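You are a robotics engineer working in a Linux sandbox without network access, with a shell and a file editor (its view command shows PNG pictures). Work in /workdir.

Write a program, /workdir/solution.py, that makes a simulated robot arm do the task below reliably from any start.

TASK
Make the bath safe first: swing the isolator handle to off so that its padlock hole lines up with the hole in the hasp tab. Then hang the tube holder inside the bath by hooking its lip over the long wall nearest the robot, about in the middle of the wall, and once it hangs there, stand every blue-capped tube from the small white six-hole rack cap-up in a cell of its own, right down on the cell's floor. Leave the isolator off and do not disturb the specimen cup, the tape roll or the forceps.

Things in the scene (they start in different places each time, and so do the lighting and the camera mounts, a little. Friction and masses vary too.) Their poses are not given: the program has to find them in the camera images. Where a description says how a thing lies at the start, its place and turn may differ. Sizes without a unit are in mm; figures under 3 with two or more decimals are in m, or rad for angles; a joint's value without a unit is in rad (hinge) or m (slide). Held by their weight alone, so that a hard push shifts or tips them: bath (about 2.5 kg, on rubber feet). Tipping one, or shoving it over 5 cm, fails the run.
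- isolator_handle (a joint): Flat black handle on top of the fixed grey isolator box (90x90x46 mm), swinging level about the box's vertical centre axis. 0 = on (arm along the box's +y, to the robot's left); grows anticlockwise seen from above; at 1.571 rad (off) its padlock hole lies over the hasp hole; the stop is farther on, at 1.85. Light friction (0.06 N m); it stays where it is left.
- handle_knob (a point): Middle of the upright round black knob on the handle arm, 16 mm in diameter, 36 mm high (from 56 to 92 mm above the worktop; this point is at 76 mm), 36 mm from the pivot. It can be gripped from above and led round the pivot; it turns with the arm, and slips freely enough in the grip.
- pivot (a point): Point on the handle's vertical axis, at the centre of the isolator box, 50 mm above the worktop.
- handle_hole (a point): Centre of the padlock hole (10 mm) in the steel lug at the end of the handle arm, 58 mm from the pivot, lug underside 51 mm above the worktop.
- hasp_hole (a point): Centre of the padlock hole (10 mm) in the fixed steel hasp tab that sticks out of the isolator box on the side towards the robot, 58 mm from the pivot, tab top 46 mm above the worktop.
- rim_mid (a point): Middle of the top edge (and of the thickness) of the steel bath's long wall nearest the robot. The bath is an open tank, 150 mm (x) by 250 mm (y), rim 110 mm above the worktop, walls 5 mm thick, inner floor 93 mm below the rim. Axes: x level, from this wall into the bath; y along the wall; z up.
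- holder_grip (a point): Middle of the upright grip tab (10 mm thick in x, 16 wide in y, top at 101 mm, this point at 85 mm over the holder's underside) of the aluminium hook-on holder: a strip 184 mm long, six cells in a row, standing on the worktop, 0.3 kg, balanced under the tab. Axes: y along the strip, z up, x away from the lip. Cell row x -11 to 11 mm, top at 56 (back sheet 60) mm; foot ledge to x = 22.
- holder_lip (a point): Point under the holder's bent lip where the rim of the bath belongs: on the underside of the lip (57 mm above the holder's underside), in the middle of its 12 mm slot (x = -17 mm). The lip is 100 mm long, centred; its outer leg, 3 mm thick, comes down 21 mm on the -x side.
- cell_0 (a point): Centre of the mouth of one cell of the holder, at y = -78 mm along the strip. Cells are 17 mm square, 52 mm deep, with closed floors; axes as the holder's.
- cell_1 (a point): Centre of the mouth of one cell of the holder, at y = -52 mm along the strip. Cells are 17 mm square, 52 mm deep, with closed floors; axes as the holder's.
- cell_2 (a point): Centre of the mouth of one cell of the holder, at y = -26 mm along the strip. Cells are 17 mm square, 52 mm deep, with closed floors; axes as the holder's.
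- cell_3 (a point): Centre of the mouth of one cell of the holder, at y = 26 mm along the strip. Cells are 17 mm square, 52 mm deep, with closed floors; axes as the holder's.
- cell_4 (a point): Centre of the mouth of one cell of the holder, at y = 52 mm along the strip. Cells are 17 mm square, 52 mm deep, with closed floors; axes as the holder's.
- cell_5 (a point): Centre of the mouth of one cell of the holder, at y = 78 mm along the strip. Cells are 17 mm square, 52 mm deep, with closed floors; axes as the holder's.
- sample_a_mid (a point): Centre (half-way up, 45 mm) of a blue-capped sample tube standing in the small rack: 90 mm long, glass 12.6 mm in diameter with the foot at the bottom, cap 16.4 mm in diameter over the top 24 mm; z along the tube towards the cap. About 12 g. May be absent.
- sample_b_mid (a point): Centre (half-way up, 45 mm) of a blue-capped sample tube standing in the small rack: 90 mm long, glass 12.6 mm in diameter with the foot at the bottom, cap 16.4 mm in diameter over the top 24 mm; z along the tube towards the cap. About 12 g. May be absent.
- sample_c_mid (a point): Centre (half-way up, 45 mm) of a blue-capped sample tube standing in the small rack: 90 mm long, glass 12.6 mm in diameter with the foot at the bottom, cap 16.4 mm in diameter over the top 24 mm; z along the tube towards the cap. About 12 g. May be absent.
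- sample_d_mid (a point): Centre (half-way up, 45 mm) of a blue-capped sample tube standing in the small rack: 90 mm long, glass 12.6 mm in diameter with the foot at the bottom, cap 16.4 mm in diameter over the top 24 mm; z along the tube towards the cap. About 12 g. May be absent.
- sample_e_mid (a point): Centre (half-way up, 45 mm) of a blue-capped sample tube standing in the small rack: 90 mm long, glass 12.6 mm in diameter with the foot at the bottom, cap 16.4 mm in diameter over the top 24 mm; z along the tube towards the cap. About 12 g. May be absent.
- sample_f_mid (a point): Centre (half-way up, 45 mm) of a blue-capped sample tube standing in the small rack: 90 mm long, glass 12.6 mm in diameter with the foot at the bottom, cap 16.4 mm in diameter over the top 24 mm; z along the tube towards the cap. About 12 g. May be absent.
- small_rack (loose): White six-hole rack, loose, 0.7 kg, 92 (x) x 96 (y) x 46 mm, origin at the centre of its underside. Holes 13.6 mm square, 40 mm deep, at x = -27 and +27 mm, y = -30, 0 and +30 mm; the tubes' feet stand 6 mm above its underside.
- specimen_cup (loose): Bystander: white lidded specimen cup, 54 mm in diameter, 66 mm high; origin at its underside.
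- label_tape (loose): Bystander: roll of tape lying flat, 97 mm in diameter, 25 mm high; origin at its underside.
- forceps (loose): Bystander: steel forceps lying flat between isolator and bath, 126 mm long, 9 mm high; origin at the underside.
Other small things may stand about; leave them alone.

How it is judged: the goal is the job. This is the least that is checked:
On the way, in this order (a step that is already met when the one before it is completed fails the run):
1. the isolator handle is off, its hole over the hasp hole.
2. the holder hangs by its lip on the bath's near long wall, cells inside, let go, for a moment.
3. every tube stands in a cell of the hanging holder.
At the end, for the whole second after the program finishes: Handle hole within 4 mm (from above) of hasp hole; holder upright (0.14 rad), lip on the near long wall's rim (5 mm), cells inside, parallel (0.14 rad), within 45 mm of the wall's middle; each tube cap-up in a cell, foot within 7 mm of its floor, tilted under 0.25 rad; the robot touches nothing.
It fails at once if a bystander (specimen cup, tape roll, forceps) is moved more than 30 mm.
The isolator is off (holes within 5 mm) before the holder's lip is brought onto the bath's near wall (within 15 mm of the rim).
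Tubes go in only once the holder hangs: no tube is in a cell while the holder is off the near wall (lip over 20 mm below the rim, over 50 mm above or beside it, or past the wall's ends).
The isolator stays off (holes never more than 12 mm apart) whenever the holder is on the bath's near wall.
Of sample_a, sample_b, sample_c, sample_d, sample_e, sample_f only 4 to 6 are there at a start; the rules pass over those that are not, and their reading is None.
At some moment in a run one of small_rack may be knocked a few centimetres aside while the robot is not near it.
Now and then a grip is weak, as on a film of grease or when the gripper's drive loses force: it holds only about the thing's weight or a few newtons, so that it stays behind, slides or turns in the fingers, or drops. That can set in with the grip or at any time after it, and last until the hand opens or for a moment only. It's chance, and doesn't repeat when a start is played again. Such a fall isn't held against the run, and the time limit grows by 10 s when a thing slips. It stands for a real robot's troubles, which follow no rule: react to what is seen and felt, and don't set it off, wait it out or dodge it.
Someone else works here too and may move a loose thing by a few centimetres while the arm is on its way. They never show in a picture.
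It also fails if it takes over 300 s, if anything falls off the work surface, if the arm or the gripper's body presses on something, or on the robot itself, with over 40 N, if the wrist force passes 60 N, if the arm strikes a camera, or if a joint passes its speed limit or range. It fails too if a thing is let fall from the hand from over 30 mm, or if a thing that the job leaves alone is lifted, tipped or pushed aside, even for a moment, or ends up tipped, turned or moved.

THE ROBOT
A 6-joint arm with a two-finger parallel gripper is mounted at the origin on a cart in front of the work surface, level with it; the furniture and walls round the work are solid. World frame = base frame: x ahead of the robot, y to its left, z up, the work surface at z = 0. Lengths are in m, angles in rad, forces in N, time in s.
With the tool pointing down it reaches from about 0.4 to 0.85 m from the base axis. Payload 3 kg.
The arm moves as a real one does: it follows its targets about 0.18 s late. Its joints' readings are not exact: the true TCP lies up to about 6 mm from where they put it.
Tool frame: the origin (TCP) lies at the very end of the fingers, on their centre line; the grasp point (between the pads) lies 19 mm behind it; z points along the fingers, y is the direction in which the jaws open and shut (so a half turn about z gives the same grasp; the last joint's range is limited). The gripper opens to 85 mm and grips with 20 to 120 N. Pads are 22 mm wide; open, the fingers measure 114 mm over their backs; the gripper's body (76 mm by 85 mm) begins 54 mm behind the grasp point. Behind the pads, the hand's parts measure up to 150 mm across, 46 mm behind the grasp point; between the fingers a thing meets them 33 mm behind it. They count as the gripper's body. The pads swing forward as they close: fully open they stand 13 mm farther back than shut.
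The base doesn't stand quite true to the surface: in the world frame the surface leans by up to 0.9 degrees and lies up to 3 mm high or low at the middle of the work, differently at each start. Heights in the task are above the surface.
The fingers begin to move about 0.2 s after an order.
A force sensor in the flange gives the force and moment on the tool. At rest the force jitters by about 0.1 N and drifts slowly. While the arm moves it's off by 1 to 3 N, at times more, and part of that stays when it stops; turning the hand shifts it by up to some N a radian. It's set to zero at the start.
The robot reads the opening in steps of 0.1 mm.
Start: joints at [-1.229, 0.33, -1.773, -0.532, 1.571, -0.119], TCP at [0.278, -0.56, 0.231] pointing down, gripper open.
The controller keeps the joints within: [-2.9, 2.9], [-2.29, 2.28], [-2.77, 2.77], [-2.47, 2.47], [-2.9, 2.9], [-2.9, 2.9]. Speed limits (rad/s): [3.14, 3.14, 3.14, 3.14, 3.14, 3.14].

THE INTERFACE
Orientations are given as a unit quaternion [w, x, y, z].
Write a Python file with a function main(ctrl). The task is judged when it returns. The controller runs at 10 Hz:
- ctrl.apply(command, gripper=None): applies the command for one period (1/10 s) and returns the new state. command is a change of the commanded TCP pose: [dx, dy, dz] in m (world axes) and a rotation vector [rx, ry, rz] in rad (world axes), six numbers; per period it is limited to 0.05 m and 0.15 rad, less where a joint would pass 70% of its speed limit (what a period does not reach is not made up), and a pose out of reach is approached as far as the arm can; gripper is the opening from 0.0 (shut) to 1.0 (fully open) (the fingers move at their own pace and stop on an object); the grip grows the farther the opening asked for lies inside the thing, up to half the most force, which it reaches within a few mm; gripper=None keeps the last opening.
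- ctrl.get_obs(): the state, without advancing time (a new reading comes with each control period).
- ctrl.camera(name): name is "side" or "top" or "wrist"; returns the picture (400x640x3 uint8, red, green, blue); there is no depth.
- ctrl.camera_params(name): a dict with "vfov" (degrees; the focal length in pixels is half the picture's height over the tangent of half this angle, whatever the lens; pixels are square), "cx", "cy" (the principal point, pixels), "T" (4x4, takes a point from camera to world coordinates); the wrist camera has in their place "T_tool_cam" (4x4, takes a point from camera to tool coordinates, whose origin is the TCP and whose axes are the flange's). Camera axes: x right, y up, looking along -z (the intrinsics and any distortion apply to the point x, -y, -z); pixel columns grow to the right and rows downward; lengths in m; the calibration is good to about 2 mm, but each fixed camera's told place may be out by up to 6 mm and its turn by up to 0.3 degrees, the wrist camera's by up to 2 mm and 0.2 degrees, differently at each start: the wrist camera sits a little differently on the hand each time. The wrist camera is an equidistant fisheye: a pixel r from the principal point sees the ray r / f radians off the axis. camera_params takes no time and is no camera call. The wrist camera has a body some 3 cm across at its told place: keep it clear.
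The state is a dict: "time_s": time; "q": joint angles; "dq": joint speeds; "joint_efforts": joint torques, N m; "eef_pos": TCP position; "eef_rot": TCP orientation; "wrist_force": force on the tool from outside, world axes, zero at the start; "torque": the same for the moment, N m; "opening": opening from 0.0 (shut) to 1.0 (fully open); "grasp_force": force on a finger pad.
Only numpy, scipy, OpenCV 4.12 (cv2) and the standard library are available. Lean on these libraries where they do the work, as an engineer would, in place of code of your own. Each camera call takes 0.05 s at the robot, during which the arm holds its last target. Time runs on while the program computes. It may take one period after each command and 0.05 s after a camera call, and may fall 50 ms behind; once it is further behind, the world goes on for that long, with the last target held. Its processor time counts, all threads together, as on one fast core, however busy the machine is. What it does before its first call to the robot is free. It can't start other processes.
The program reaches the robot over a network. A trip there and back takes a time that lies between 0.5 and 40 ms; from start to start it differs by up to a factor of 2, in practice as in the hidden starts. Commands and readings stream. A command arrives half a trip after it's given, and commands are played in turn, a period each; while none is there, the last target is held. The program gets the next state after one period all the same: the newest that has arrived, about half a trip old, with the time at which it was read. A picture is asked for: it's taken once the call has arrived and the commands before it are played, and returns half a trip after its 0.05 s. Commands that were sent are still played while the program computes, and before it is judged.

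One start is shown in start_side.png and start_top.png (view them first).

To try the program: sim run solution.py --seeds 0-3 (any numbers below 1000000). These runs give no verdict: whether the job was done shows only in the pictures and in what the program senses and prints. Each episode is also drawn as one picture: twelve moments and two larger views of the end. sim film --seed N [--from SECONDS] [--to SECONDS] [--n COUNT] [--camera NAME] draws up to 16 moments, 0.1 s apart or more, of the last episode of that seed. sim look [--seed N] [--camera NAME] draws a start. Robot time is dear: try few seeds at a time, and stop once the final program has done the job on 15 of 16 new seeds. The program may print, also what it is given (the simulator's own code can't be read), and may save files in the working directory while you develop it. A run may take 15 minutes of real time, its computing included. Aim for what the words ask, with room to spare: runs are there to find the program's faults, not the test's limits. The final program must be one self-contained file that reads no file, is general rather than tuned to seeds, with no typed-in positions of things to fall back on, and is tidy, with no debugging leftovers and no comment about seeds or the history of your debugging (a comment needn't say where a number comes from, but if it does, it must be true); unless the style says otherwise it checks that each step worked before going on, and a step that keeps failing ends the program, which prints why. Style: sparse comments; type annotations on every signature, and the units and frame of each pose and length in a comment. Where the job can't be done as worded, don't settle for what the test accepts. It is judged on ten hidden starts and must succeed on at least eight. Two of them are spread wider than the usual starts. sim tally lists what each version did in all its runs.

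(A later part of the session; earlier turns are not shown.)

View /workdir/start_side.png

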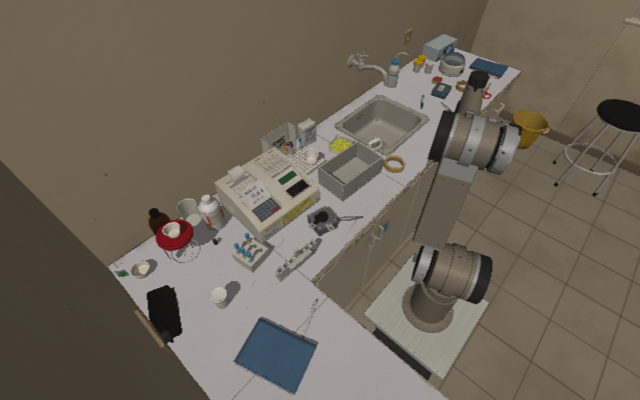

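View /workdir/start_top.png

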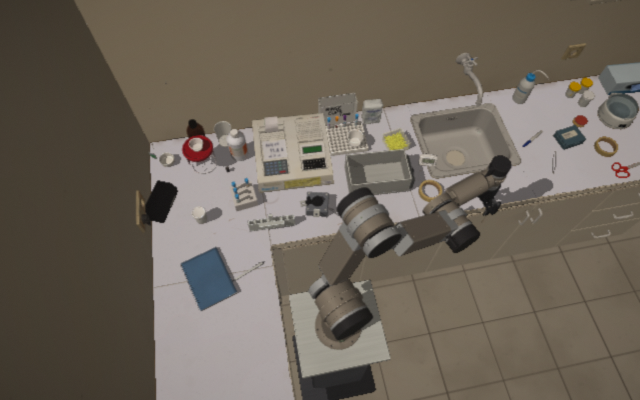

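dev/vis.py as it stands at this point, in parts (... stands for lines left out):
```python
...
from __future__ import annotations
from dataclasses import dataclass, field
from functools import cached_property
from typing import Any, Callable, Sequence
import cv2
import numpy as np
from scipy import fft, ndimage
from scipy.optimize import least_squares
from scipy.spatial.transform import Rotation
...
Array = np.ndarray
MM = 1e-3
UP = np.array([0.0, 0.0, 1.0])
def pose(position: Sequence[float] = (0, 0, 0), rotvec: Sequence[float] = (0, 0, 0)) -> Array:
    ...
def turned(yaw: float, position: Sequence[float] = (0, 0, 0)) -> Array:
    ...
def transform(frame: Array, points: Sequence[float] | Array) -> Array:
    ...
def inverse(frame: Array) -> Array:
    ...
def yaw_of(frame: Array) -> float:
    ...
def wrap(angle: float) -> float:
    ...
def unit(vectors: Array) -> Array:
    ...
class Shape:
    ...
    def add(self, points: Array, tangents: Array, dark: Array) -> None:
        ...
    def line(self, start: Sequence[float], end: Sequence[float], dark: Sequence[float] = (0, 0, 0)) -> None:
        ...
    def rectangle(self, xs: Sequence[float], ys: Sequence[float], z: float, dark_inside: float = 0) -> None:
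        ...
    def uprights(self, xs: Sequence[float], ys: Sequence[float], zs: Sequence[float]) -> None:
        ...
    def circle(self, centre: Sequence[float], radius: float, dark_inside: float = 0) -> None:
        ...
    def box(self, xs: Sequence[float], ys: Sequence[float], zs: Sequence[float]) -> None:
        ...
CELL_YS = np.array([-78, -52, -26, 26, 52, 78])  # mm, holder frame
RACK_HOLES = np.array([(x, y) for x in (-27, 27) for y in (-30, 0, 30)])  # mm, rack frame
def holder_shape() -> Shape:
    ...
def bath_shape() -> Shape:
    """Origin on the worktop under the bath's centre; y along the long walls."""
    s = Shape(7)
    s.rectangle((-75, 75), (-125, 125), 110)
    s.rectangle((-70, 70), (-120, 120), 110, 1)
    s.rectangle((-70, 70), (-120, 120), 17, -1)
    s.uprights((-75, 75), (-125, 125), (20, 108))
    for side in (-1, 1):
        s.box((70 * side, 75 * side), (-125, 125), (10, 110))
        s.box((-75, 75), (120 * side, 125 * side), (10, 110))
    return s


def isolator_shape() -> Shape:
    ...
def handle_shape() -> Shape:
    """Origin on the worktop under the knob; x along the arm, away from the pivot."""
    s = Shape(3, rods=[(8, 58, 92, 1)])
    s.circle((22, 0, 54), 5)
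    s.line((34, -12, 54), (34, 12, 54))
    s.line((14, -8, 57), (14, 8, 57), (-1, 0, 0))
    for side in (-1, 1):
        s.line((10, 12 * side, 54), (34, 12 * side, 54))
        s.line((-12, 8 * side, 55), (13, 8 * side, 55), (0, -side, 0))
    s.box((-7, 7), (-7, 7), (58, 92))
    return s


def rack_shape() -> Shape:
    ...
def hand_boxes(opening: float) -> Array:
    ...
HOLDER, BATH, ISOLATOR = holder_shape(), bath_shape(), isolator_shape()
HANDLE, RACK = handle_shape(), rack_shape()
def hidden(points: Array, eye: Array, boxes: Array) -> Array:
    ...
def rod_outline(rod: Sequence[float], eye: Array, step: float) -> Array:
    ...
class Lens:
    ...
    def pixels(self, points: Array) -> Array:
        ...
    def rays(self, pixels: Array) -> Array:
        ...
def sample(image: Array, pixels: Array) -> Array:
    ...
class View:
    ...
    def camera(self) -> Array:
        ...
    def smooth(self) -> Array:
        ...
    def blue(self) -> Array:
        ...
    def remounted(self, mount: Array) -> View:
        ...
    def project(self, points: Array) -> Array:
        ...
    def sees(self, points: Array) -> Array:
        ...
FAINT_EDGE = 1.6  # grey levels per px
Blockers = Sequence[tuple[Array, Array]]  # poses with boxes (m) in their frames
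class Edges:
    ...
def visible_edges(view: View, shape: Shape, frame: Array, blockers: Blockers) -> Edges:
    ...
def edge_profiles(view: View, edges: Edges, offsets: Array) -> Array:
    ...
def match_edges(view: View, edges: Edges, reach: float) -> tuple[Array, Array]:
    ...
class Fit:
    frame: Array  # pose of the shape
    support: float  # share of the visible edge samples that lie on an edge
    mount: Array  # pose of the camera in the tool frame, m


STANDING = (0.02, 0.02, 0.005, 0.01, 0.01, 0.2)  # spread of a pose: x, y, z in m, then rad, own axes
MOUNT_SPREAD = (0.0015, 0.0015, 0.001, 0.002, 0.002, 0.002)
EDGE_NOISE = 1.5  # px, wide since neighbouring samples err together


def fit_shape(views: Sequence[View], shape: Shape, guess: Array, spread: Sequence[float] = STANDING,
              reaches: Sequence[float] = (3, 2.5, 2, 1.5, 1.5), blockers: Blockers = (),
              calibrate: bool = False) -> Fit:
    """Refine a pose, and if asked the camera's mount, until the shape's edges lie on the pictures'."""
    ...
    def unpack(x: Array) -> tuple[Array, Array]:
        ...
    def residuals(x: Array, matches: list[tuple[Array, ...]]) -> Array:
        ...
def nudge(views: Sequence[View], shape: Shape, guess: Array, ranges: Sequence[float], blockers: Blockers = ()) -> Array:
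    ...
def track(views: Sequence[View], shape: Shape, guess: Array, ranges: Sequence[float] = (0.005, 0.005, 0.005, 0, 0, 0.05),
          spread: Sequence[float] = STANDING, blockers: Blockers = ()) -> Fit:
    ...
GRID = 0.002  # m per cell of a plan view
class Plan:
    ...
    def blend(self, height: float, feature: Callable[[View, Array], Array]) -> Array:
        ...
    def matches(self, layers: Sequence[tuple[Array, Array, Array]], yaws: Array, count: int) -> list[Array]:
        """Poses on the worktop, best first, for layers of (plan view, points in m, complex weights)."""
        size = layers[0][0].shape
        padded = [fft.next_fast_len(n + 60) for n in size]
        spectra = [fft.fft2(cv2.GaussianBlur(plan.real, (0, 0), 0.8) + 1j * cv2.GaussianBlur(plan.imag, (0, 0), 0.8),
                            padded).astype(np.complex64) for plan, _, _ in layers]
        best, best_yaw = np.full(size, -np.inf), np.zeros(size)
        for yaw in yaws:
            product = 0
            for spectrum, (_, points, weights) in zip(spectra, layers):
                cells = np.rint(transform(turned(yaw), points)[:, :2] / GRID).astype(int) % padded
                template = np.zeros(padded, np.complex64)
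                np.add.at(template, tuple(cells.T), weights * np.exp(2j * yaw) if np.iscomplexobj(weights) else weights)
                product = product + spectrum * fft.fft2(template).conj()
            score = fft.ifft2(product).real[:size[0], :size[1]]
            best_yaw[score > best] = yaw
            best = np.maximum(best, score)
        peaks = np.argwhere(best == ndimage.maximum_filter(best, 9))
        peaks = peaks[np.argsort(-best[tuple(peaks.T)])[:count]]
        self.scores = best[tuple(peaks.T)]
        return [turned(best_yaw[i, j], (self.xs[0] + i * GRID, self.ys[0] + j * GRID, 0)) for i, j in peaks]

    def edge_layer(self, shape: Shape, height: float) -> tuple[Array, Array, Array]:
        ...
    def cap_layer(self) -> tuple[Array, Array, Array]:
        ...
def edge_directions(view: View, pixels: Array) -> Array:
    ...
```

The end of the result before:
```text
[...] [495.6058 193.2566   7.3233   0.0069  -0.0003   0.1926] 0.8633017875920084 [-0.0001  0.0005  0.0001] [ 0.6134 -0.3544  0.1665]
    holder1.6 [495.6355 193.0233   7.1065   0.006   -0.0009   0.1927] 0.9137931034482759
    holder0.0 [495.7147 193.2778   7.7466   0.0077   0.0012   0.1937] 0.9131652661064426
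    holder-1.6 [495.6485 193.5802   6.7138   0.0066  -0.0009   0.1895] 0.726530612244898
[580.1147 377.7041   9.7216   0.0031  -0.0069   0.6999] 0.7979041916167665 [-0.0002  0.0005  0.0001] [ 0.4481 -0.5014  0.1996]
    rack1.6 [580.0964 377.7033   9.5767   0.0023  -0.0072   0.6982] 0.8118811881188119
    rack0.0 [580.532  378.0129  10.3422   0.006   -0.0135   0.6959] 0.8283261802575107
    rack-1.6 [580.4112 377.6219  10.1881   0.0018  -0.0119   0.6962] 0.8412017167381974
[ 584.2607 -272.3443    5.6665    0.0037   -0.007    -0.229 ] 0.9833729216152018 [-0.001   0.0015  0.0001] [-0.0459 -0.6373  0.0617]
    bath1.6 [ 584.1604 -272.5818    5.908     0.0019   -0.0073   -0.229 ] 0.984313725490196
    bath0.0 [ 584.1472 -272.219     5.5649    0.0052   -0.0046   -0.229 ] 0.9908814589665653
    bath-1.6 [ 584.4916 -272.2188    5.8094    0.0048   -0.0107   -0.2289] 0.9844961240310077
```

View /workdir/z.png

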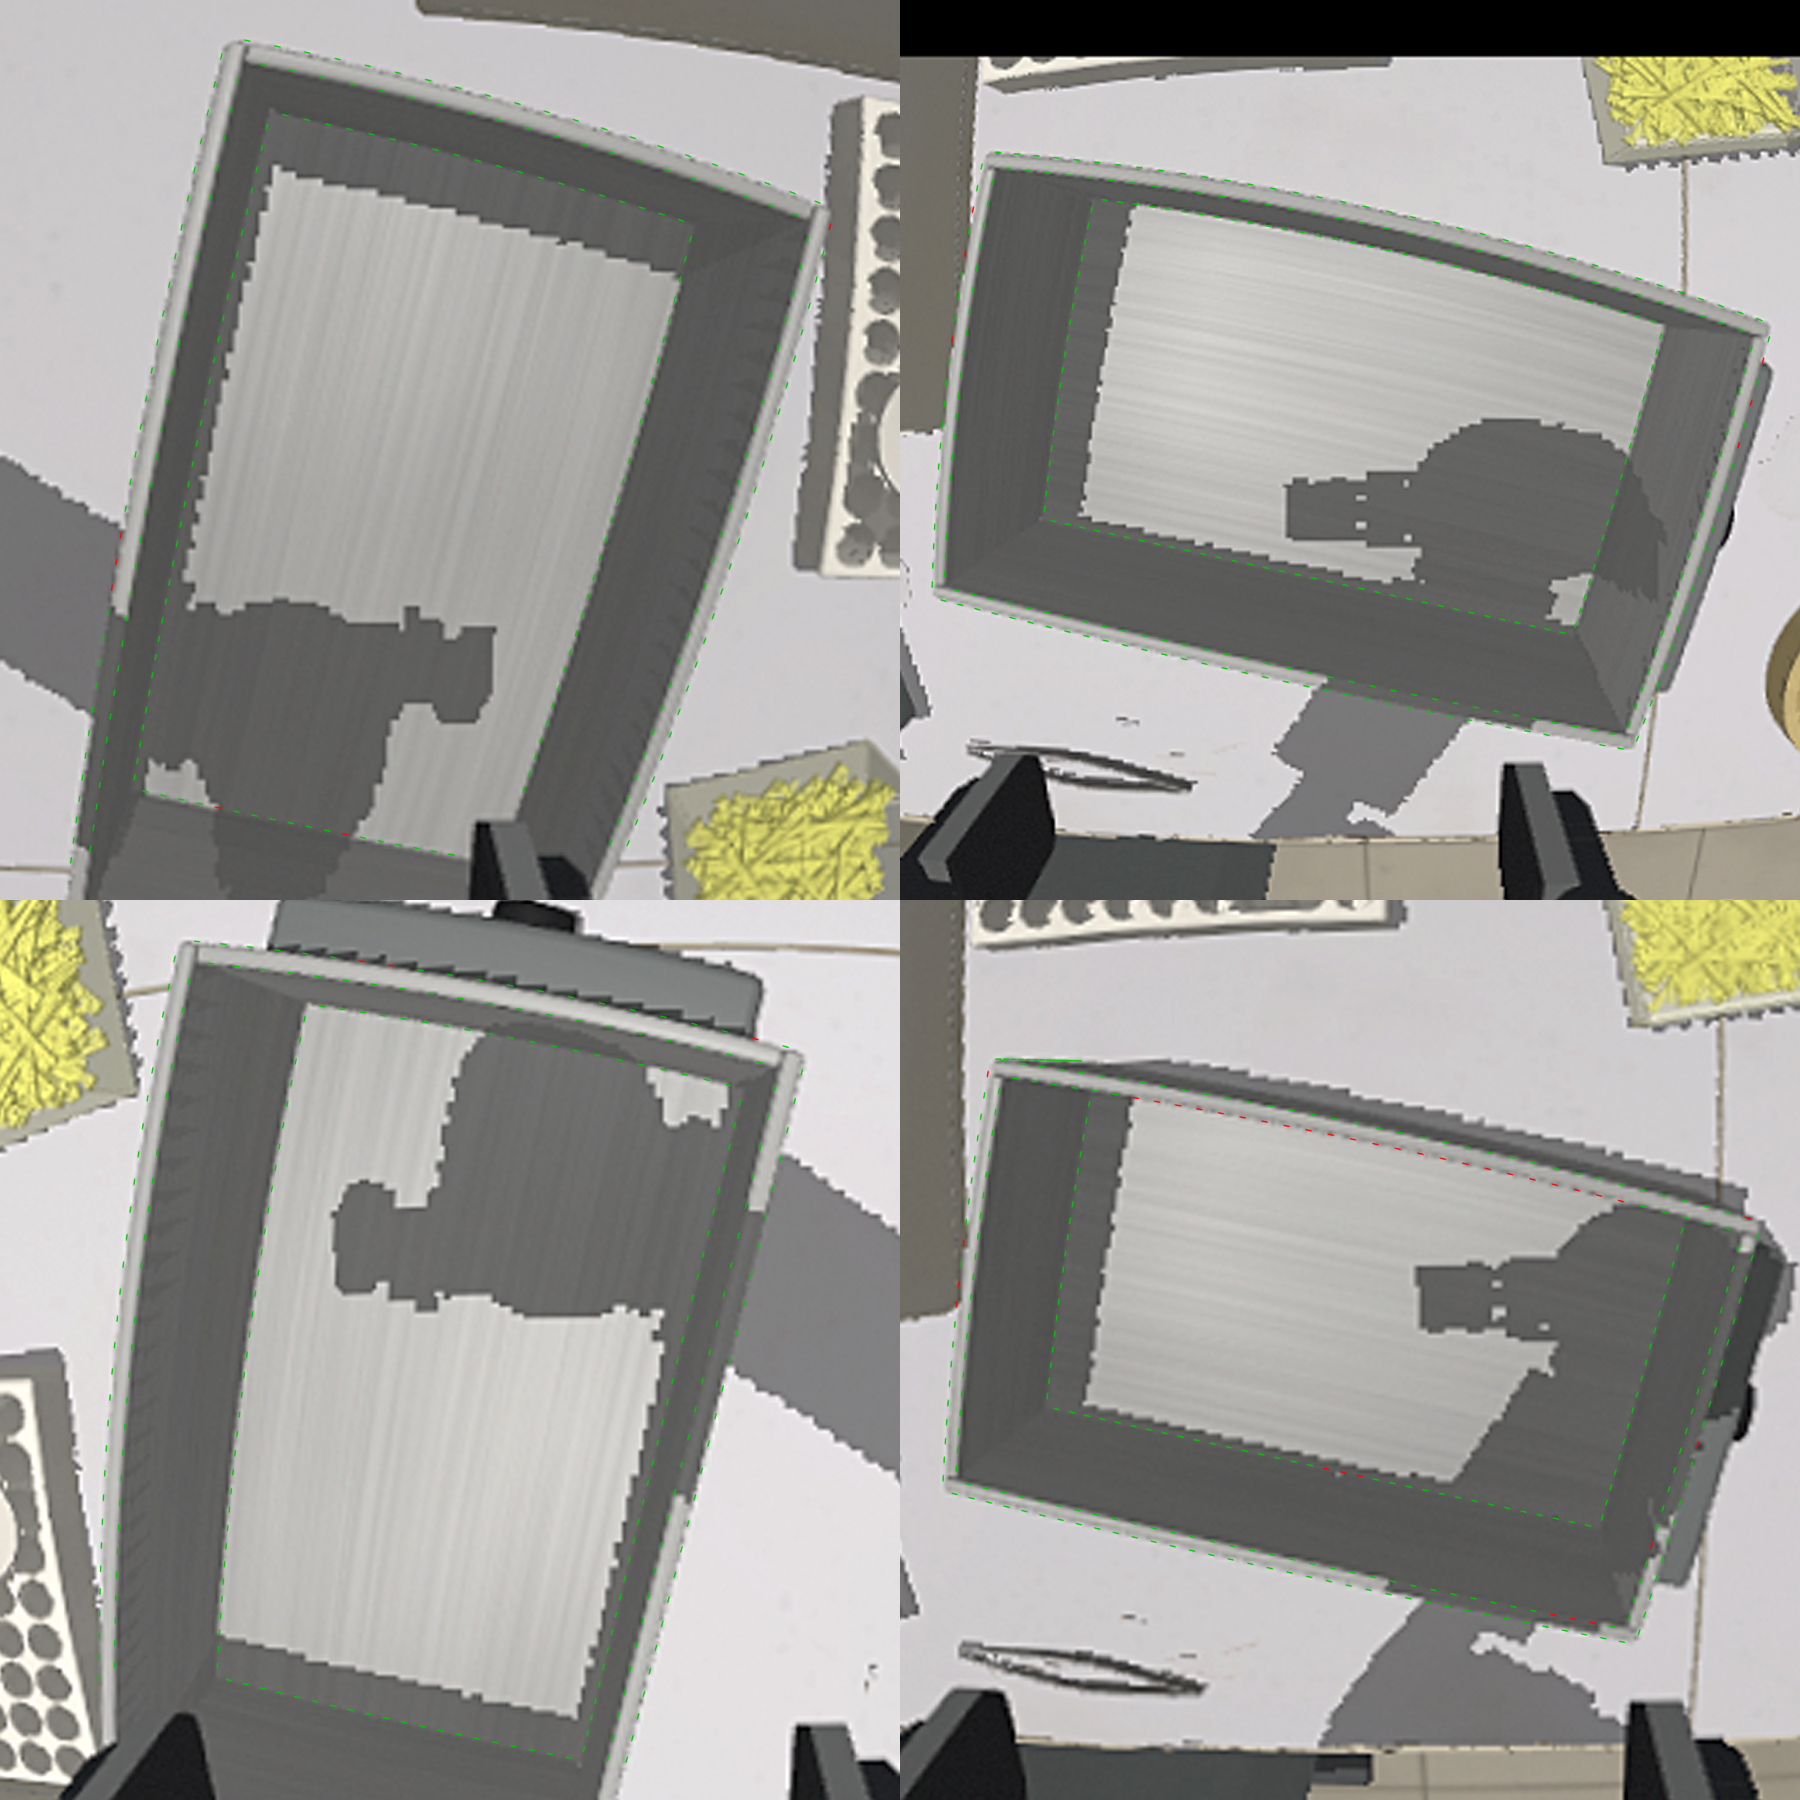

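```bash
cd /workdir && python3 - <<'E'
s=open('dev/vis.py').read()
s=s.replace('''    s.rectangle((-75, 75), (-125, 125), 110)
    s.rectangle((-70, 70), (-120, 120), 110, 1)''','''    s.rectangle((-74.8, 74.8), (-124.8, 124.8), 109.5)
    s.rectangle((-70.2, 70.2), (-120.2, 120.2), 109.5, 1)''')
s=s.replace("EDGE_NOISE = 1.5","EDGE_NOISE = 0.8")
s=s.replace('''    """Origin on the worktop under the knob; x along the arm, away from the pivot."""
    s = Shape(3, rods=[(8, 58, 92, 1)])
    s.circle((22, 0, 54), 5)
    s.line((34, -12, 54), (34, 12, 54))''','''    """Origin on the worktop under the knob; x along the arm, away from the pivot."""
    s = Shape(3, rods=[(8, 58, 92, 1)])
    s.circle((22, 0, 54), 5)
    s.line((34.5, -12, 54), (34.5, 12, 54))''')
s=s.replace("        self.scores = best[tuple(peaks.T)]\n","")
open('dev/vis.py','w').write(s)
E
cat > dev/task.py <<'E'


# ---------------------------------------------------------------- the arm

PERIOD = 0.1  # s
JAW_SPAN = 0.085  # m
FINGERS_DOWN = pose(rotvec=(np.pi, 0, 0))


class Failure(Exception):
    """A step that did not work."""


def pointing_down(position: Sequence[float], yaw: float) -> Array:
    return turned(yaw, position) @ FINGERS_DOWN


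def shifted(frame: Array, offset: Sequence[float] | Array) -> Array:
    """The pose moved by an offset in m along the world axes."""
    return pose(offset) @ frame


def difference(start: Array, end: Array) -> Array:
    """Translation (m) and rotation vector (rad) from one pose to another, world axes."""
    return np.r_[end[:3, 3] - start[:3, 3], Rotation.from_matrix(end[:3, :3] @ start[:3, :3].T).as_rotvec()]


class Arm:
    def __init__(self, ctrl: Any) -> None:
        self.ctrl = ctrl
        self.state = ctrl.get_obs()
        self.target = self.tool  # commanded pose of the TCP
        camera = ctrl.camera_params("wrist")
        self.lens = Lens(200 / np.tan(np.radians(camera["vfov"]) / 2), np.array([camera["cx"], camera["cy"]]),
                         np.array(camera["T_tool_cam"]))

    @property
    def tool(self) -> Array:
        """Measured pose of the TCP."""
        return pose(self.state["eef_pos"], Rotation.from_quat(self.state["eef_rot"], scalar_first=True).as_rotvec())

    @property
    def gap(self) -> float:
        """Distance between the pads, m."""
        return self.state["opening"] * JAW_SPAN

    @property
    def force(self) -> Array:
        """Force on the tool, N, world axes."""
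        return np.array(self.state["wrist_force"])

    def step(self, change: Array = np.zeros(6), gap: float | None = None) -> None:
        self.state = self.ctrl.apply(change, None if gap is None else gap / JAW_SPAN)
        self.target = pose(self.target[:3, 3] + change[:3], change[3:]) @ pose(-self.target[:3, 3]) @ self.target

    def settle(self, speed: float = 0.004) -> None:
        """Wait until no joint turns faster than the speed (rad/s)."""
        for tick in range(12):
            self.step()
            if tick >= 1 and np.abs(self.state["dq"]).max() < speed:
                break

    def move(self, *goals: Array, speed: float = 0.44, gap: float | None = None, overlap: float = 0.3,
             stop: Callable[[], bool] | None = None) -> bool:
        """Pass smoothly through the goals at up to a speed (m/s); False if stopped on the way."""
        legs, start, clock, last = [], self.target, 0.0, 0.0
        for goal in goals:
            change = difference(start, goal)
            length, angle = np.linalg.norm(change[:3]), np.linalg.norm(change[3:])
            duration = max(1.5 * length / speed, np.sqrt(4 * length), 1.5 * angle / 1.35, np.sqrt(angle), 0.2)
            clock -= overlap * min(duration, last)
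            legs.append((change, clock, duration))
            start, clock, last = goal, clock + duration, duration
        origin = self.target
        for now in np.arange(1, np.ceil(clock / PERIOD) + 1) * PERIOD:
            position, turn = origin[:3, 3].copy(), origin[:3, :3]
            for change, begins, duration in legs:
                share = np.clip((now - begins) / duration, 0, 1)
                part = change * share ** 2 * (3 - 2 * share)
                position, turn = position + part[:3], Rotation.from_rotvec(part[3:]).as_matrix() @ turn
            wanted = np.eye(4)
            wanted[:3, :3], wanted[:3, 3] = turn, position
            self.step(difference(self.target, wanted), gap)
            if stop and stop():
                return False
        return True

    def place(self, goal: Array) -> Array:
        """Go exactly to a nearby pose; returns the offset (m, world axes) by which the target had to lead."""
        self.move(goal)
        self.settle(0.01)
        return self.target[:3, 3] - self.tool[:3, 3]

    def feel(self, goal: Array, speed: float, limit: float) -> bool:
        """Move to the goal unless the force changes by the limit (N); if it does, ease off and return False."""
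        rest, start = self.force, self.target

        def touched() -> bool:
            return bool(np.linalg.norm(self.force - rest) > limit)

        free = self.move(goal, speed=speed, stop=touched)
        for _ in range(3):
            if free:
                self.step()
                free = not touched()
        if not free:
            self.back_off(start)
        return free

    def back_off(self, towards: Array) -> None:
        way = unit(towards[:3, 3] - self.target[:3, 3])
        self.step(np.r_[way * np.clip((self.tool[:3, 3] - self.target[:3, 3]) @ way + 2 * MM, 0, 0.05), 0, 0, 0])

    def jaws(self, gap: float) -> None:
        """Ask for a gap (m) and wait until the fingers stand still."""
        for tick in range(20):
            before = self.gap
            self.step(gap=gap)
            if tick >= 3 and abs(self.gap - before) < 0.15 * MM:
                break

    def look(self) -> View:
        self.settle()
        image = self.ctrl.camera("wrist")
        self.state = self.ctrl.get_obs()
        return View(image, self.tool, self.state["opening"], self.lens)


# ---------------------------------------------------------------- the job

WORK_XS, WORK_YS = (0.28, 0.78), (-0.55, 0.6)  # m, the stretch of worktop within reach
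CRUISE = 0.25  # m, height of the TCP that clears everything with a tube in hand
KNOB_RADIUS = 0.036  # m, from the pivot
HANDLE_OFF = np.pi / 2


def say(arm, *a):
    print('%.1f' % arm.state['time_s'], *a)


def show(T):
    return np.round(np.r_[T[:3, 3] * 1000, Rotation.from_matrix(T[:3, :3]).as_euler('xyz')], 3)


def nearest(views: Sequence[View], frame: Array) -> list[View]:
    return sorted(views, key=lambda view: np.linalg.norm(view.camera[:2, 3] - frame[:2, 3] + 0.08 * view.tool[:2, 0] * -1))[:2]


def handle_pose(isolator: Array, angle: float) -> Array:
    return isolator @ turned(np.pi / 2 + angle) @ pose((KNOB_RADIUS, 0, 0))


def cap_shape() -> Shape:
    return Shape(2, rods=[(8.2, 68, 90, 0)])


CAP = cap_shape()


class Job:
    def __init__(self, ctrl: Any) -> None:
        self.arm = Arm(ctrl)

    def travel(self, goal: Array, height: float = CRUISE, gap: float | None = None, speed: float = 0.44) -> None:
        here = self.arm.target
        up = shifted(here, UP * max(0.0, height - here[2, 3]))
        over = shifted(goal, UP * max(0.0, height - goal[2, 3]))
        legs = [leg for leg, before in ((up, here), (over, up), (goal, over)) if not np.allclose(leg, before)]
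        self.arm.move(*legs, gap=gap, speed=speed)

    def survey(self) -> None:
        arm, views = self.arm, []
        for y in (-0.3, -0.06, 0.18, 0.4):
            arm.move(pointing_down((0.52, y, 0.3), -np.pi / 2))
            views.append(arm.look())
        plan = Plan(views, WORK_XS, WORK_YS)
        half_turn = np.arange(-np.pi / 2, np.pi / 2, 0.05)

        def best(shape: Shape, guesses: Sequence[Array]) -> Array:
            fits = [track(nearest(views, guess), shape, guess, (0.003, 0.003, 0.006, 0, 0, 0.03)) for guess in guesses]
            say(arm, [(show(f.frame), round(f.support, 2)) for f in fits])
            return max(fits, key=lambda fit: fit.support).frame

        self.bath = best(BATH, plan.matches([plan.edge_layer(BATH, 0.11)], half_turn, 1))
        self.isolator = best(ISOLATOR, plan.matches([plan.edge_layer(ISOLATOR, 0.046)], np.arange(-0.8, 0.8, 0.08), 1))
        self.rack = best(RACK, plan.matches([plan.edge_layer(RACK, 0.046), plan.cap_layer()], half_turn, 1))
        guess, = plan.matches([plan.edge_layer(HOLDER, 0.058)], half_turn, 1)
        self.holder = best(HOLDER, [guess, guess @ turned(np.pi)])

    def calibrate(self) -> None:
        arm, views = self.arm, []
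        centre = transform(self.bath, (-0.03, 0, 0.23))
        for turn in (-np.pi / 2, 0, np.pi / 2):
            arm.move(pointing_down(centre, turn))
            views.append(arm.look())
        guess = nudge(views, BATH, self.bath, (0.004, 0.004, 0.004, 0, 0, 0))
        fit = fit_shape(views, BATH, guess, reaches=(6, 4, 3, 2, 1.5, 1.5), calibrate=True)
        say(arm, 'calib', show(fit.frame), fit.support, show(inverse(arm.lens.mount) @ fit.mount))
        self.bath, arm.lens.mount = fit.frame, fit.mount

    def read_handle(self, views: Sequence[View]) -> float:
        self.isolator = track(views, ISOLATOR, self.isolator).frame

        def clarity(angle: float) -> float:
            profiles = [edge_profiles(view, edges, np.arange(-1.5, 2)) for view in views
                        if len((edges := visible_edges(view, HANDLE, handle_pose(self.isolator, angle), ())).points)]
            return float(np.vstack(profiles).max(axis=1).mean()) if profiles else 0.0

        angle = max(np.arange(-0.2, 1.95, 0.05), key=clarity)
        fit = fit_shape(views, HANDLE, handle_pose(self.isolator, angle), (0.0005, 0.003, 0.0005, 0.001, 0.001, 0.05))
        hole = transform(inverse(self.isolator) @ fit.frame, (0.012, 0, 0))
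        say(self.arm, 'handle', show(self.isolator), angle, show(inverse(self.isolator) @ fit.frame), fit.support)
        return float(np.arctan2(-hole[0], hole[1]))

    def switch_off(self) -> None:
        arm = self.arm

        def at_knob(angle: float, height: float) -> Array:
            return pointing_down(transform(handle_pose(self.isolator, angle), UP * height), yaw_of(self.isolator) + angle - np.pi / 2)

        def overhead(yaw: float) -> View:
            view = pointing_down(transform(self.isolator, UP * 0.14), yaw) @ pose((-0.04, -0.02, 0))
            self.travel(view, 0.14 if np.linalg.norm(arm.target[:2, 3] - view[:2, 3]) < 0.1 else 0.2, gap=JAW_SPAN)
            return arm.look()

        angle = self.read_handle([overhead(yaw_of(self.isolator) + turn) for turn in (0, -np.pi / 2)])
        for _ in range(4):
            arm.move(at_knob(angle, 0.105), gap=0.03)
            arm.settle(0.02)
            if not arm.feel(at_knob(angle, 0.07), 0.06, 8):
                say(arm, 'touched')
            arm.jaws(0.0155)
            say(arm, 'knob', arm.gap, arm.state['grasp_force'], arm.force)
            count = int(np.ceil(abs(HANDLE_OFF - angle) / 0.07)) + 3
            for share in np.arange(1, count + 1) / count:
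                arm.step(difference(arm.target, at_knob(angle + (HANDLE_OFF - angle) * share ** 2 * (3 - 2 * share), 0.07)))
            arm.settle(0.02)
            say(arm, 'turned', arm.gap, arm.state['grasp_force'], arm.force)
            arm.jaws(0.03)
            angle = self.read_handle([overhead(yaw_of(self.isolator) - np.pi / 4)])
            say(arm, 'angle', angle)
            if abs(angle - HANDLE_OFF) < 0.03:
                return
        raise Failure("handle")

    def hang_holder(self) -> None:
        arm = self.arm
        grip = pointing_down((0, 0, 0.067), -np.pi / 2)
        self.travel(self.holder @ shifted(grip, (0, 0.04, 0.1)), 0.17)
        views = [arm.look()]
        fit = track(views, HOLDER, self.holder)
        say(arm, 'holder', show(fit.frame), fit.support)
        arm.move(fit.frame @ shifted(grip, UP * 0.05), gap=0.03)
        views.append(arm.look())
        fit = track(views, HOLDER, fit.frame, (0.002, 0.002, 0.002, 0, 0, 0.01))
        say(arm, 'holder', show(fit.frame), fit.support)
        self.holder = fit.frame
        arm.move(self.holder @ shifted(grip, UP * 0.045))
        say(arm, arm.feel(self.holder @ grip, 0.06, 8), arm.force)
        arm.jaws(0)
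        say(arm, 'grip', arm.gap, arm.state['grasp_force'], arm.force)
        held = inverse(arm.tool) @ self.holder
        arm.move(shifted(arm.target, UP * 0.015))
        view = arm.look()
        fit = track([view], HOLDER, view.tool @ held, (0.001, 0.002, 0.002, 0, 0, 0.01))
        say(arm, 'held', show(inverse(view.tool @ held) @ fit.frame), fit.support, arm.force)
        hung = self.bath @ pose((-0.07 + 0.011, 0, 0.053))
        self.travel(hung @ pose((0.01, 0, 0.075)) @ inverse(held), 0.215, speed=0.3)
        view = arm.look()
        fit = track([view], HOLDER, view.tool @ held, (0.001, 0.002, 0.002, 0, 0, 0.01))
        say(arm, 'held', show(inverse(view.tool @ held) @ fit.frame), fit.support, arm.force)
        held = inverse(view.tool) @ fit.frame
        fit = track([view], BATH, self.bath, blockers=[(fit.frame, HOLDER.boxes)])
        say(arm, 'bath', show(fit.frame), fit.support)
        self.bath = fit.frame
        hung = self.bath @ pose((-0.07 + 0.011, 0, 0.053))
        say(arm, arm.feel(hung @ pose((0.004, 0, 0.028)) @ inverse(held), 0.06, 6), arm.force)
        say(arm, arm.feel(hung @ pose((0.002, 0, 0.004)) @ inverse(held), 0.04, 6), arm.force)
        say(arm, arm.feel(hung @ pose((0.0015, 0, -0.003)) @ inverse(held), 0.008, 3), arm.force, show(inverse(hung) @ arm.tool @ held))
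        arm.jaws(0.03)
        arm.move(shifted(arm.target, UP * 0.05))
        views = []
        for y in (0.0, 0.1):
            arm.move(hung @ pointing_down((0.015, y, 0.135), -np.pi / 2), gap=0.032)
            views.append(arm.look())
        fit = track(views, HOLDER, hung @ pose((0, 0, 0), (0, 0.03, 0)), (0.003, 0.003, 0.002, 0, 0.04, 0.0), (0.01, 0.01, 0.005, 0.01, 0.05, 0.05), [(self.bath, BATH.boxes)])
        say(arm, 'hung', show(inverse(hung) @ fit.frame), fit.support)
        self.holder = fit.frame

    def load(self) -> None:
        arm = self.arm
        yaw = yaw_of(self.rack) + np.pi / 2
        yaw = -np.pi / 2 + wrap(2 * (yaw + np.pi / 2 - 0.3)) / 2 + 0.3
        self.travel(pointing_down(transform(self.rack, UP * 0.2), yaw) @ pose((-0.05, 0, 0)), gap=0.032)
        view = arm.look()
        plan = Plan([view], tuple(self.rack[0, 3] + np.array([-0.13, 0.13])), tuple(self.rack[1, 3] + np.array([-0.13, 0.13])))
        guess, = plan.matches([plan.edge_layer(RACK, 0.046 + self.rack[2, 3]), plan.cap_layer()], yaw_of(self.rack) + np.arange(-0.7, 0.7, 0.05), 1)
        fit = track([view], RACK, shifted(guess, UP * self.rack[2, 3]))
        say(arm, 'rack', show(fit.frame), fit.support)
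        self.rack = fit.frame
        yaw += wrap(2 * (yaw_of(self.rack) + np.pi / 2 - yaw)) / 2
        tops = transform(self.rack, np.c_[RACK_HOLES * MM, np.full(6, 0.094)])
        blue = sample(view.blue, view.project(tops)[None])[0]
        say(arm, 'blue', blue)
        holes = RACK_HOLES[blue > 0.5]
        cells = sorted([78, -78, 26, -26, 52, -52][:len(holes)], reverse=True)
        for hole, cell in zip(holes, cells):
            tube = self.rack @ pose((*hole * MM, 0.006))
            self.travel(pointing_down(transform(tube, UP * 0.115), yaw), gap=0.032)
            view = arm.look()
            fit = track([view], RACK, self.rack, (0.002, 0.002, 0, 0, 0, 0.02))
            say(arm, 'rack', show(fit.frame), fit.support)
            self.rack = fit.frame
            tube = self.rack @ pose((*hole * MM, 0.006))
            fit = fit_shape([view], CAP, tube, (0.002, 0.002, 0.0003, 1e-4, 1e-4, 1e-4))
            say(arm, 'cap', show(inverse(tube) @ fit.frame), fit.support)
            say(arm, arm.feel(pointing_down(transform(tube, UP * 0.067), yaw), 0.07, 6), arm.force)
            arm.jaws(0.014)
            say(arm, 'grip', arm.gap, arm.state['grasp_force'], arm.force)
            held = inverse(arm.tool) @ tube @ turned(yaw - yaw_of(tube) + np.pi / 2)
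            arm.move(shifted(arm.target, UP * 0.05), speed=0.15)
            mouth = self.holder @ pose((0, cell * MM, 0.056))
            self.travel(mouth @ pose(UP * 0.012) @ inverse(held))
            view = arm.look()
            fit = track([view], HOLDER, self.holder, (0.001, 0.001, 0, 0, 0, 0), (0.002, 0.002, 0.001, 0.003, 0.01, 0.01), [(self.bath, BATH.boxes)])
            say(arm, 'holder', show(inverse(self.holder) @ fit.frame), fit.support, arm.gap, show(inverse(mouth) @ arm.tool @ held))
            say(arm, arm.feel(mouth @ pose(UP * -0.008) @ inverse(held), 0.025, 4), arm.force)
            say(arm, arm.feel(mouth @ pose(UP * -0.051) @ inverse(held), 0.06, 5), arm.force)
            arm.jaws(0.028)
        arm.move(shifted(arm.target, UP * 0.1))
        arm.look()


def main(ctrl: Any) -> None:
    np.set_printoptions(suppress=True, linewidth=200, precision=3)
    job = Job(ctrl)
    try:
        job.survey()
        job.calibrate()
        job.switch_off()
        job.hang_holder()
        job.load()
    except Failure as failure:
        print("Stopped:", failure)
E
cat > dev/tail.py <<'E'


_main = main
def main(ctrl):
    import pickle, time, traceback
    class Rec:
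        def __init__(s): s.out=[]; s.log=[]
        def apply(s,c,g=None):
            o=ctrl.apply(c,g); s.log.append(dict(o,cmd=np.array(c),g=g)); return o
        def get_obs(s): return ctrl.get_obs()
        def camera_params(s,n): return ctrl.camera_params(n)
        def camera(s,n):
            im=ctrl.camera(n); s.out.append(dict(cam=n,im=im,obs=ctrl.get_obs(),name='')); return im
    r=Rec(); t=time.time(); par={n:ctrl.camera_params(n) for n in ('side','top','wrist')}
    try: _main(r)
    except Exception: traceback.print_exc(); print(traceback.format_exc())
    finally:
        fn='data/r_%06d_%d.pkl'%(int(abs(par['top']['T'][0,3])*1e7)%1000000,time.time()%100000)
        print(fn,'real %.0f s'%(time.time()-t),len(r.out),'pictures')
        pickle.dump(dict(par=par,out=r.out,log=r.log),open(fn,'wb'))
E
cat dev/vis.py dev/task.py > dev/sol.py; cat dev/sol.py dev/tail.py > dev/run.py; time sim run dev/run.py --seeds 0-1
```

```text
seed 0: stopped at 66.36 s: the force at the wrist passed 60 N (66.36 s, 1.5 s of it while the program computed)
  peaks (forces smoothed over 0.04 s; joint_speed as a share of its limit): {'wrist_N': 60.6, 'joint_speed': 0.56}; upsets: ['small_rack knocked at 51.6 s']
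  printed:
    /workdir/dev/run.py:485: RuntimeWarning: Mean of empty slice.
      return self.blend(height, edge_directions), rows[:, 0], (weights - weights.mean()) / len(rows)
    numpy/_core/_methods.py:144: RuntimeWarning: invalid value encountered in scalar divide
      ret = ret.dtype.type(ret / rcount)
    7.1 [(array([ 584.619, -269.903,    7.651,    0.008,   -0.009,   -0.232]), 0.76)]
    7.1 [(array([472.048,  15.311,   3.726,  -0.002,  -0.006,   0.181]), 0.8)]
    7.1 [(array([581.04 , 379.787,   8.824,   0.006,  -0.015,   0.695]), 0.82)]
    7.1 [(array([496.683, 194.268,   6.207,   0.006,  -0.   ,   0.18 ]), 0.77), (array([498.444, 194.585,   6.695,  -0.005,   0.024,  -2.967]), 0.53)]
    16.5 calib [ 584.349 -272.416    6.184    0.003   -0.007   -0.229] 0.9905882352941177 [-0.945 -0.343  0.013  0.002 -0.002 -0.001]
    21.8 handle [472.314  14.82    6.668  -0.004  -0.016   0.183] 0.1999999999999999 [-6.795 35.161 -0.185  0.    -0.     1.758] 0.6981132075471698
    24.6 knob 0.015620491803278689 7.106703668832779 [-1.96   0.652  2.626]
    27.3 turned 0.015620491803278689 7.323703765869141 [8.216 1.192 3.009]
    30.0 handle [472.695  14.845   7.093  -0.007  -0.021   0.184] 1.5999999999999996 [-36.044  -0.196   0.081  -0.     -0.     -3.129] 0.6233766233766234
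    30.0 angle 1.5780620353800496
    31.9 holder [495.852 193.344   9.026   0.003   0.002   0.192] 0.8489208633093526
    33.2 holder [495.676 193.316   8.398   0.001   0.003   0.19 ] 0.7525773195876289
    34.9 True [1.378 0.142 0.4  ]
    35.4 grip 0.00904344262295082 60.50848603248596 [ 0.864 -0.534  1.647]
    36.5 held [ 0.393  0.31  -0.302  0.002 -0.007  0.004] 0.7480916030534351 [ 1.557 -0.255 -3.486]
    40.4 held [ 0.587  0.586 -0.793  0.004 -0.008  0.002] 0.9312977099236641 [ 3.43  -1.662 -2.664]
    40.4 bath [ 585.004 -272.528    4.952    0.      -0.013   -0.23 ] 0.9301075268817204
    42.0 True [ 3.399 -2.076 -2.342]
    43.3 True [ 3.276 -1.776 -2.416]
    44.4 False [ 2.008 -1.265  4.94 ] [ 2.342 -0.681  0.135 -0.002 -0.002 -0.001]
    47.6 hung [ 1.672  0.128 -2.161  0.01   0.101 -0.002] 0.803921568627451
    50.9 rack [580.209 378.112  11.086   0.003  -0.001   0.699] 0.7469879518072289
    50.9 blue [1. 1. 1. 1. 1. 0.]
    53.1 rack [578.211 374.295  14.234   0.003   0.001   0.71 ] 0.1417910447761194
    53.1 cap [-0.693  1.097  0.01  -0.    -0.     0.   ] 0.2916666666666667
    54.0 False [-8.47  -1.611 51.508]
    54.5 grip 0.01409367681498829 15.471474649384618 [-7.28  -3.451 31.473]
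    58.3 holder [-0.81  -0.005 -0.11  -0.001  0.019  0.004] 0.8063241106719368 0.013976229508196722 [ 0.1   -0.275 12.71  -0.001 -0.     0.   ]
    59.9 True [ 3.577 -1.701  0.209]
    61.3 True [ 3.3   -1.521  0.195]
    65.4 rack [579.057 372.178  16.384   0.005  -0.004   0.691] 0.18181818181818182
    65.4 cap [ 0.029 -0.464 -0.005  0.    -0.     0.   ] 0.0625
    data/r_145192_25280.pkl real 252 s 20 pictures
seed 1: ran (105.83 s, 1.7 s of it while the program computed)
  peaks (forces smoothed over 0.04 s; joint_speed as a share of its limit): {'wrist_N': 20.07, 'joint_speed': 0.64}; upsets: ['small_rack knocked at 42.6 s']
  printed:
    7.0 [(array([ 568.265, -246.038,    2.687,    0.003,   -0.006,    0.231]), 0.69)]
    7.0 [(array([512.527,  47.665,   0.209,  -0.001,   0.004,   0.219]), 0.74)]
    7.0 [(array([612.513, 296.748,   0.917,  -0.004,   0.001,  -0.6  ]), 0.84)]
    7.0 [(array([440.084, 379.36 ,   3.674,   0.002,   0.004,  -0.075]), 0.91), (array([442.515, 379.487,   1.313,  -0.003,   0.026,   3.07 ]), 0.72)]
    16.3 calib [ 565.144 -247.494    3.975   -0.004    0.008    0.237] 0.9708383961117861 [ 0.93  -0.597 -0.061  0.003 -0.001 -0.   ]
    21.7 handle [510.896  47.116   2.749  -0.008  -0.002   0.214] 0.1999999999999999 [-6.955 35.599  0.234 -0.    -0.     1.753] 0.7721518987341772
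    24.4 knob 0.015620491803278689 6.892009153962135 [-2.346  0.553  2.697]
    27.1 turned 0.015620491803278689 8.3419518917799 [ 9.461  8.895 12.145]
    29.7 handle [511.194  47.014   3.54   -0.011  -0.005   0.216] 1.5499999999999996 [-36.184   0.548   0.125  -0.     -0.      3.106] 0.7948717948717948
    29.7 angle 1.550670216365264
    32.1 holder [438.509 379.69    3.391  -0.003   0.004  -0.072] 0.8812949640287769
    33.5 holder [438.365 379.654   3.377  -0.002   0.005  -0.073] 0.8375
    35.2 True [-1.937 -0.448  0.82 ]
    35.7 grip 0.00904344262295082 62.192827463150024 [-1.992 -0.358 -1.599]
    36.9 held [-0.026 -0.389  0.457 -0.002  0.003  0.004] 0.970873786407767 [-1.94  -0.961 -3.656]
    41.6 held [ 0.483  0.027 -0.936 -0.001  0.003  0.   ] 0.9029126213592233 [-0.932 -0.368 -2.729]
    41.6 bath [ 565.875 -247.299    2.583   -0.009    0.004    0.235] 0.9672131147540983
    43.2 True [-0.538 -0.147 -2.881]
    44.5 True [-0.697 -0.445 -3.124]
    45.6 False [-1.411  0.18   2.457] [ 2.106 -0.675 -0.056 -0.002 -0.001 -0.   ]
    48.9 hung [ 1.401 -0.457 -1.753  0.002  0.101 -0.003] 0.8369829683698297
    52.1 rack [589.357 284.027   1.97    0.001   0.002  -0.428] 0.8072289156626506
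    52.1 blue [0.997 1.    0.    1.    0.    1.   ]
    54.6 rack [588.482 284.587   1.444  -0.006   0.014  -0.428] 0.8823529411764706
    54.6 cap [-0.64  -1.025 -0.065  0.    -0.    -0.   ] 0.5625
    56.0 True [-3.316 -0.295  0.727]
    56.5 grip 0.014798360655737705 38.691110014915466 [-5.035 -0.099  0.972]
    60.2 holder [-0.054 -0.004  0.053  0.001  0.006  0.006] 0.8588709677419355 0.013976229508196722 [ 0.199 -0.249 12.823 -0.001 -0.    -0.   ]
    61.8 True [-0.276 -0.236  0.745]
    63.2 True [ 0.079 -0.158  0.474]
    67.1 rack [588.77  284.554   1.959  -0.004   0.017  -0.421] 0.8615384615384616
    67.1 cap [-0.611 -1.115 -0.079  0.    -0.     0.   ] 0.625
    68.5 True [-2.898 -0.466  0.957]
    69.0 grip 0.014798360655737705 38.57626497745514 [-3.909 -0.276  7.008]
    73.1 holder [-0.25  -0.105 -0.505 -0.001  0.005  0.002] 0.7847533632286996 0.014798360655737705 [ 0.103 -0.311 12.666 -0.001  0.     0.   ]
    74.7 True [-1.291 -0.843  0.785]
    76.0 False [-4.665 -0.514 15.919]
    80.0 rack [588.258 284.088   0.942  -0.007   0.013  -0.421] 0.8231292517006803
    80.0 cap [ 0.383  1.585 -0.012 -0.     0.     0.   ] 0.75
    81.4 True [-3.026 -0.696  0.524]
    81.9 grip 0.014798360655737705 39.615336656570435 [-4.487 -0.192  6.054]
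    86.0 holder [-1.713 -0.009 -0.329  0.     0.009  0.012] 0.6809815950920245 0.014798360655737705 [ 0.178 -0.295 12.777 -0.001 -0.    -0.   ]
    87.6 True [-0.264 -0.03   0.675]
    89.0 True [-1.504 -0.679  1.042]
    93.3 rack [587.072 283.204   1.56   -0.013   0.015  -0.451] 0.873015873015873
    93.3 cap [-0.336 -1.247 -0.101  0.     0.    -0.   ] 0.5833333333333334
    94.7 True [-3.186 -0.298  0.887]
    95.2 grip 0.014798360655737705 39.428279399871826 [-3.092 -0.635  6.544]
    99.6 holder [-2.464 -0.046 -0.452  0.001  0.021  0.003] 0.6761904761904762 0.014798360655737705 [ 0.069 -0.441 12.816 -0.001 -0.     0.   ]
    101.2 True [-0.284 -0.353  1.123]
    102.6 True [-1.217 -0.637  1.362]
    data/r_933497_25524.pkl real 496 s 26 pictures
seed 0 drawn, picture: /workdir/pics/film_12_0.png
seed 1 drawn, picture: /workdir/pics/film_12_1.png
2 run

real	8m41.926s
user	0m0.115s
sys	0m0.025s
```

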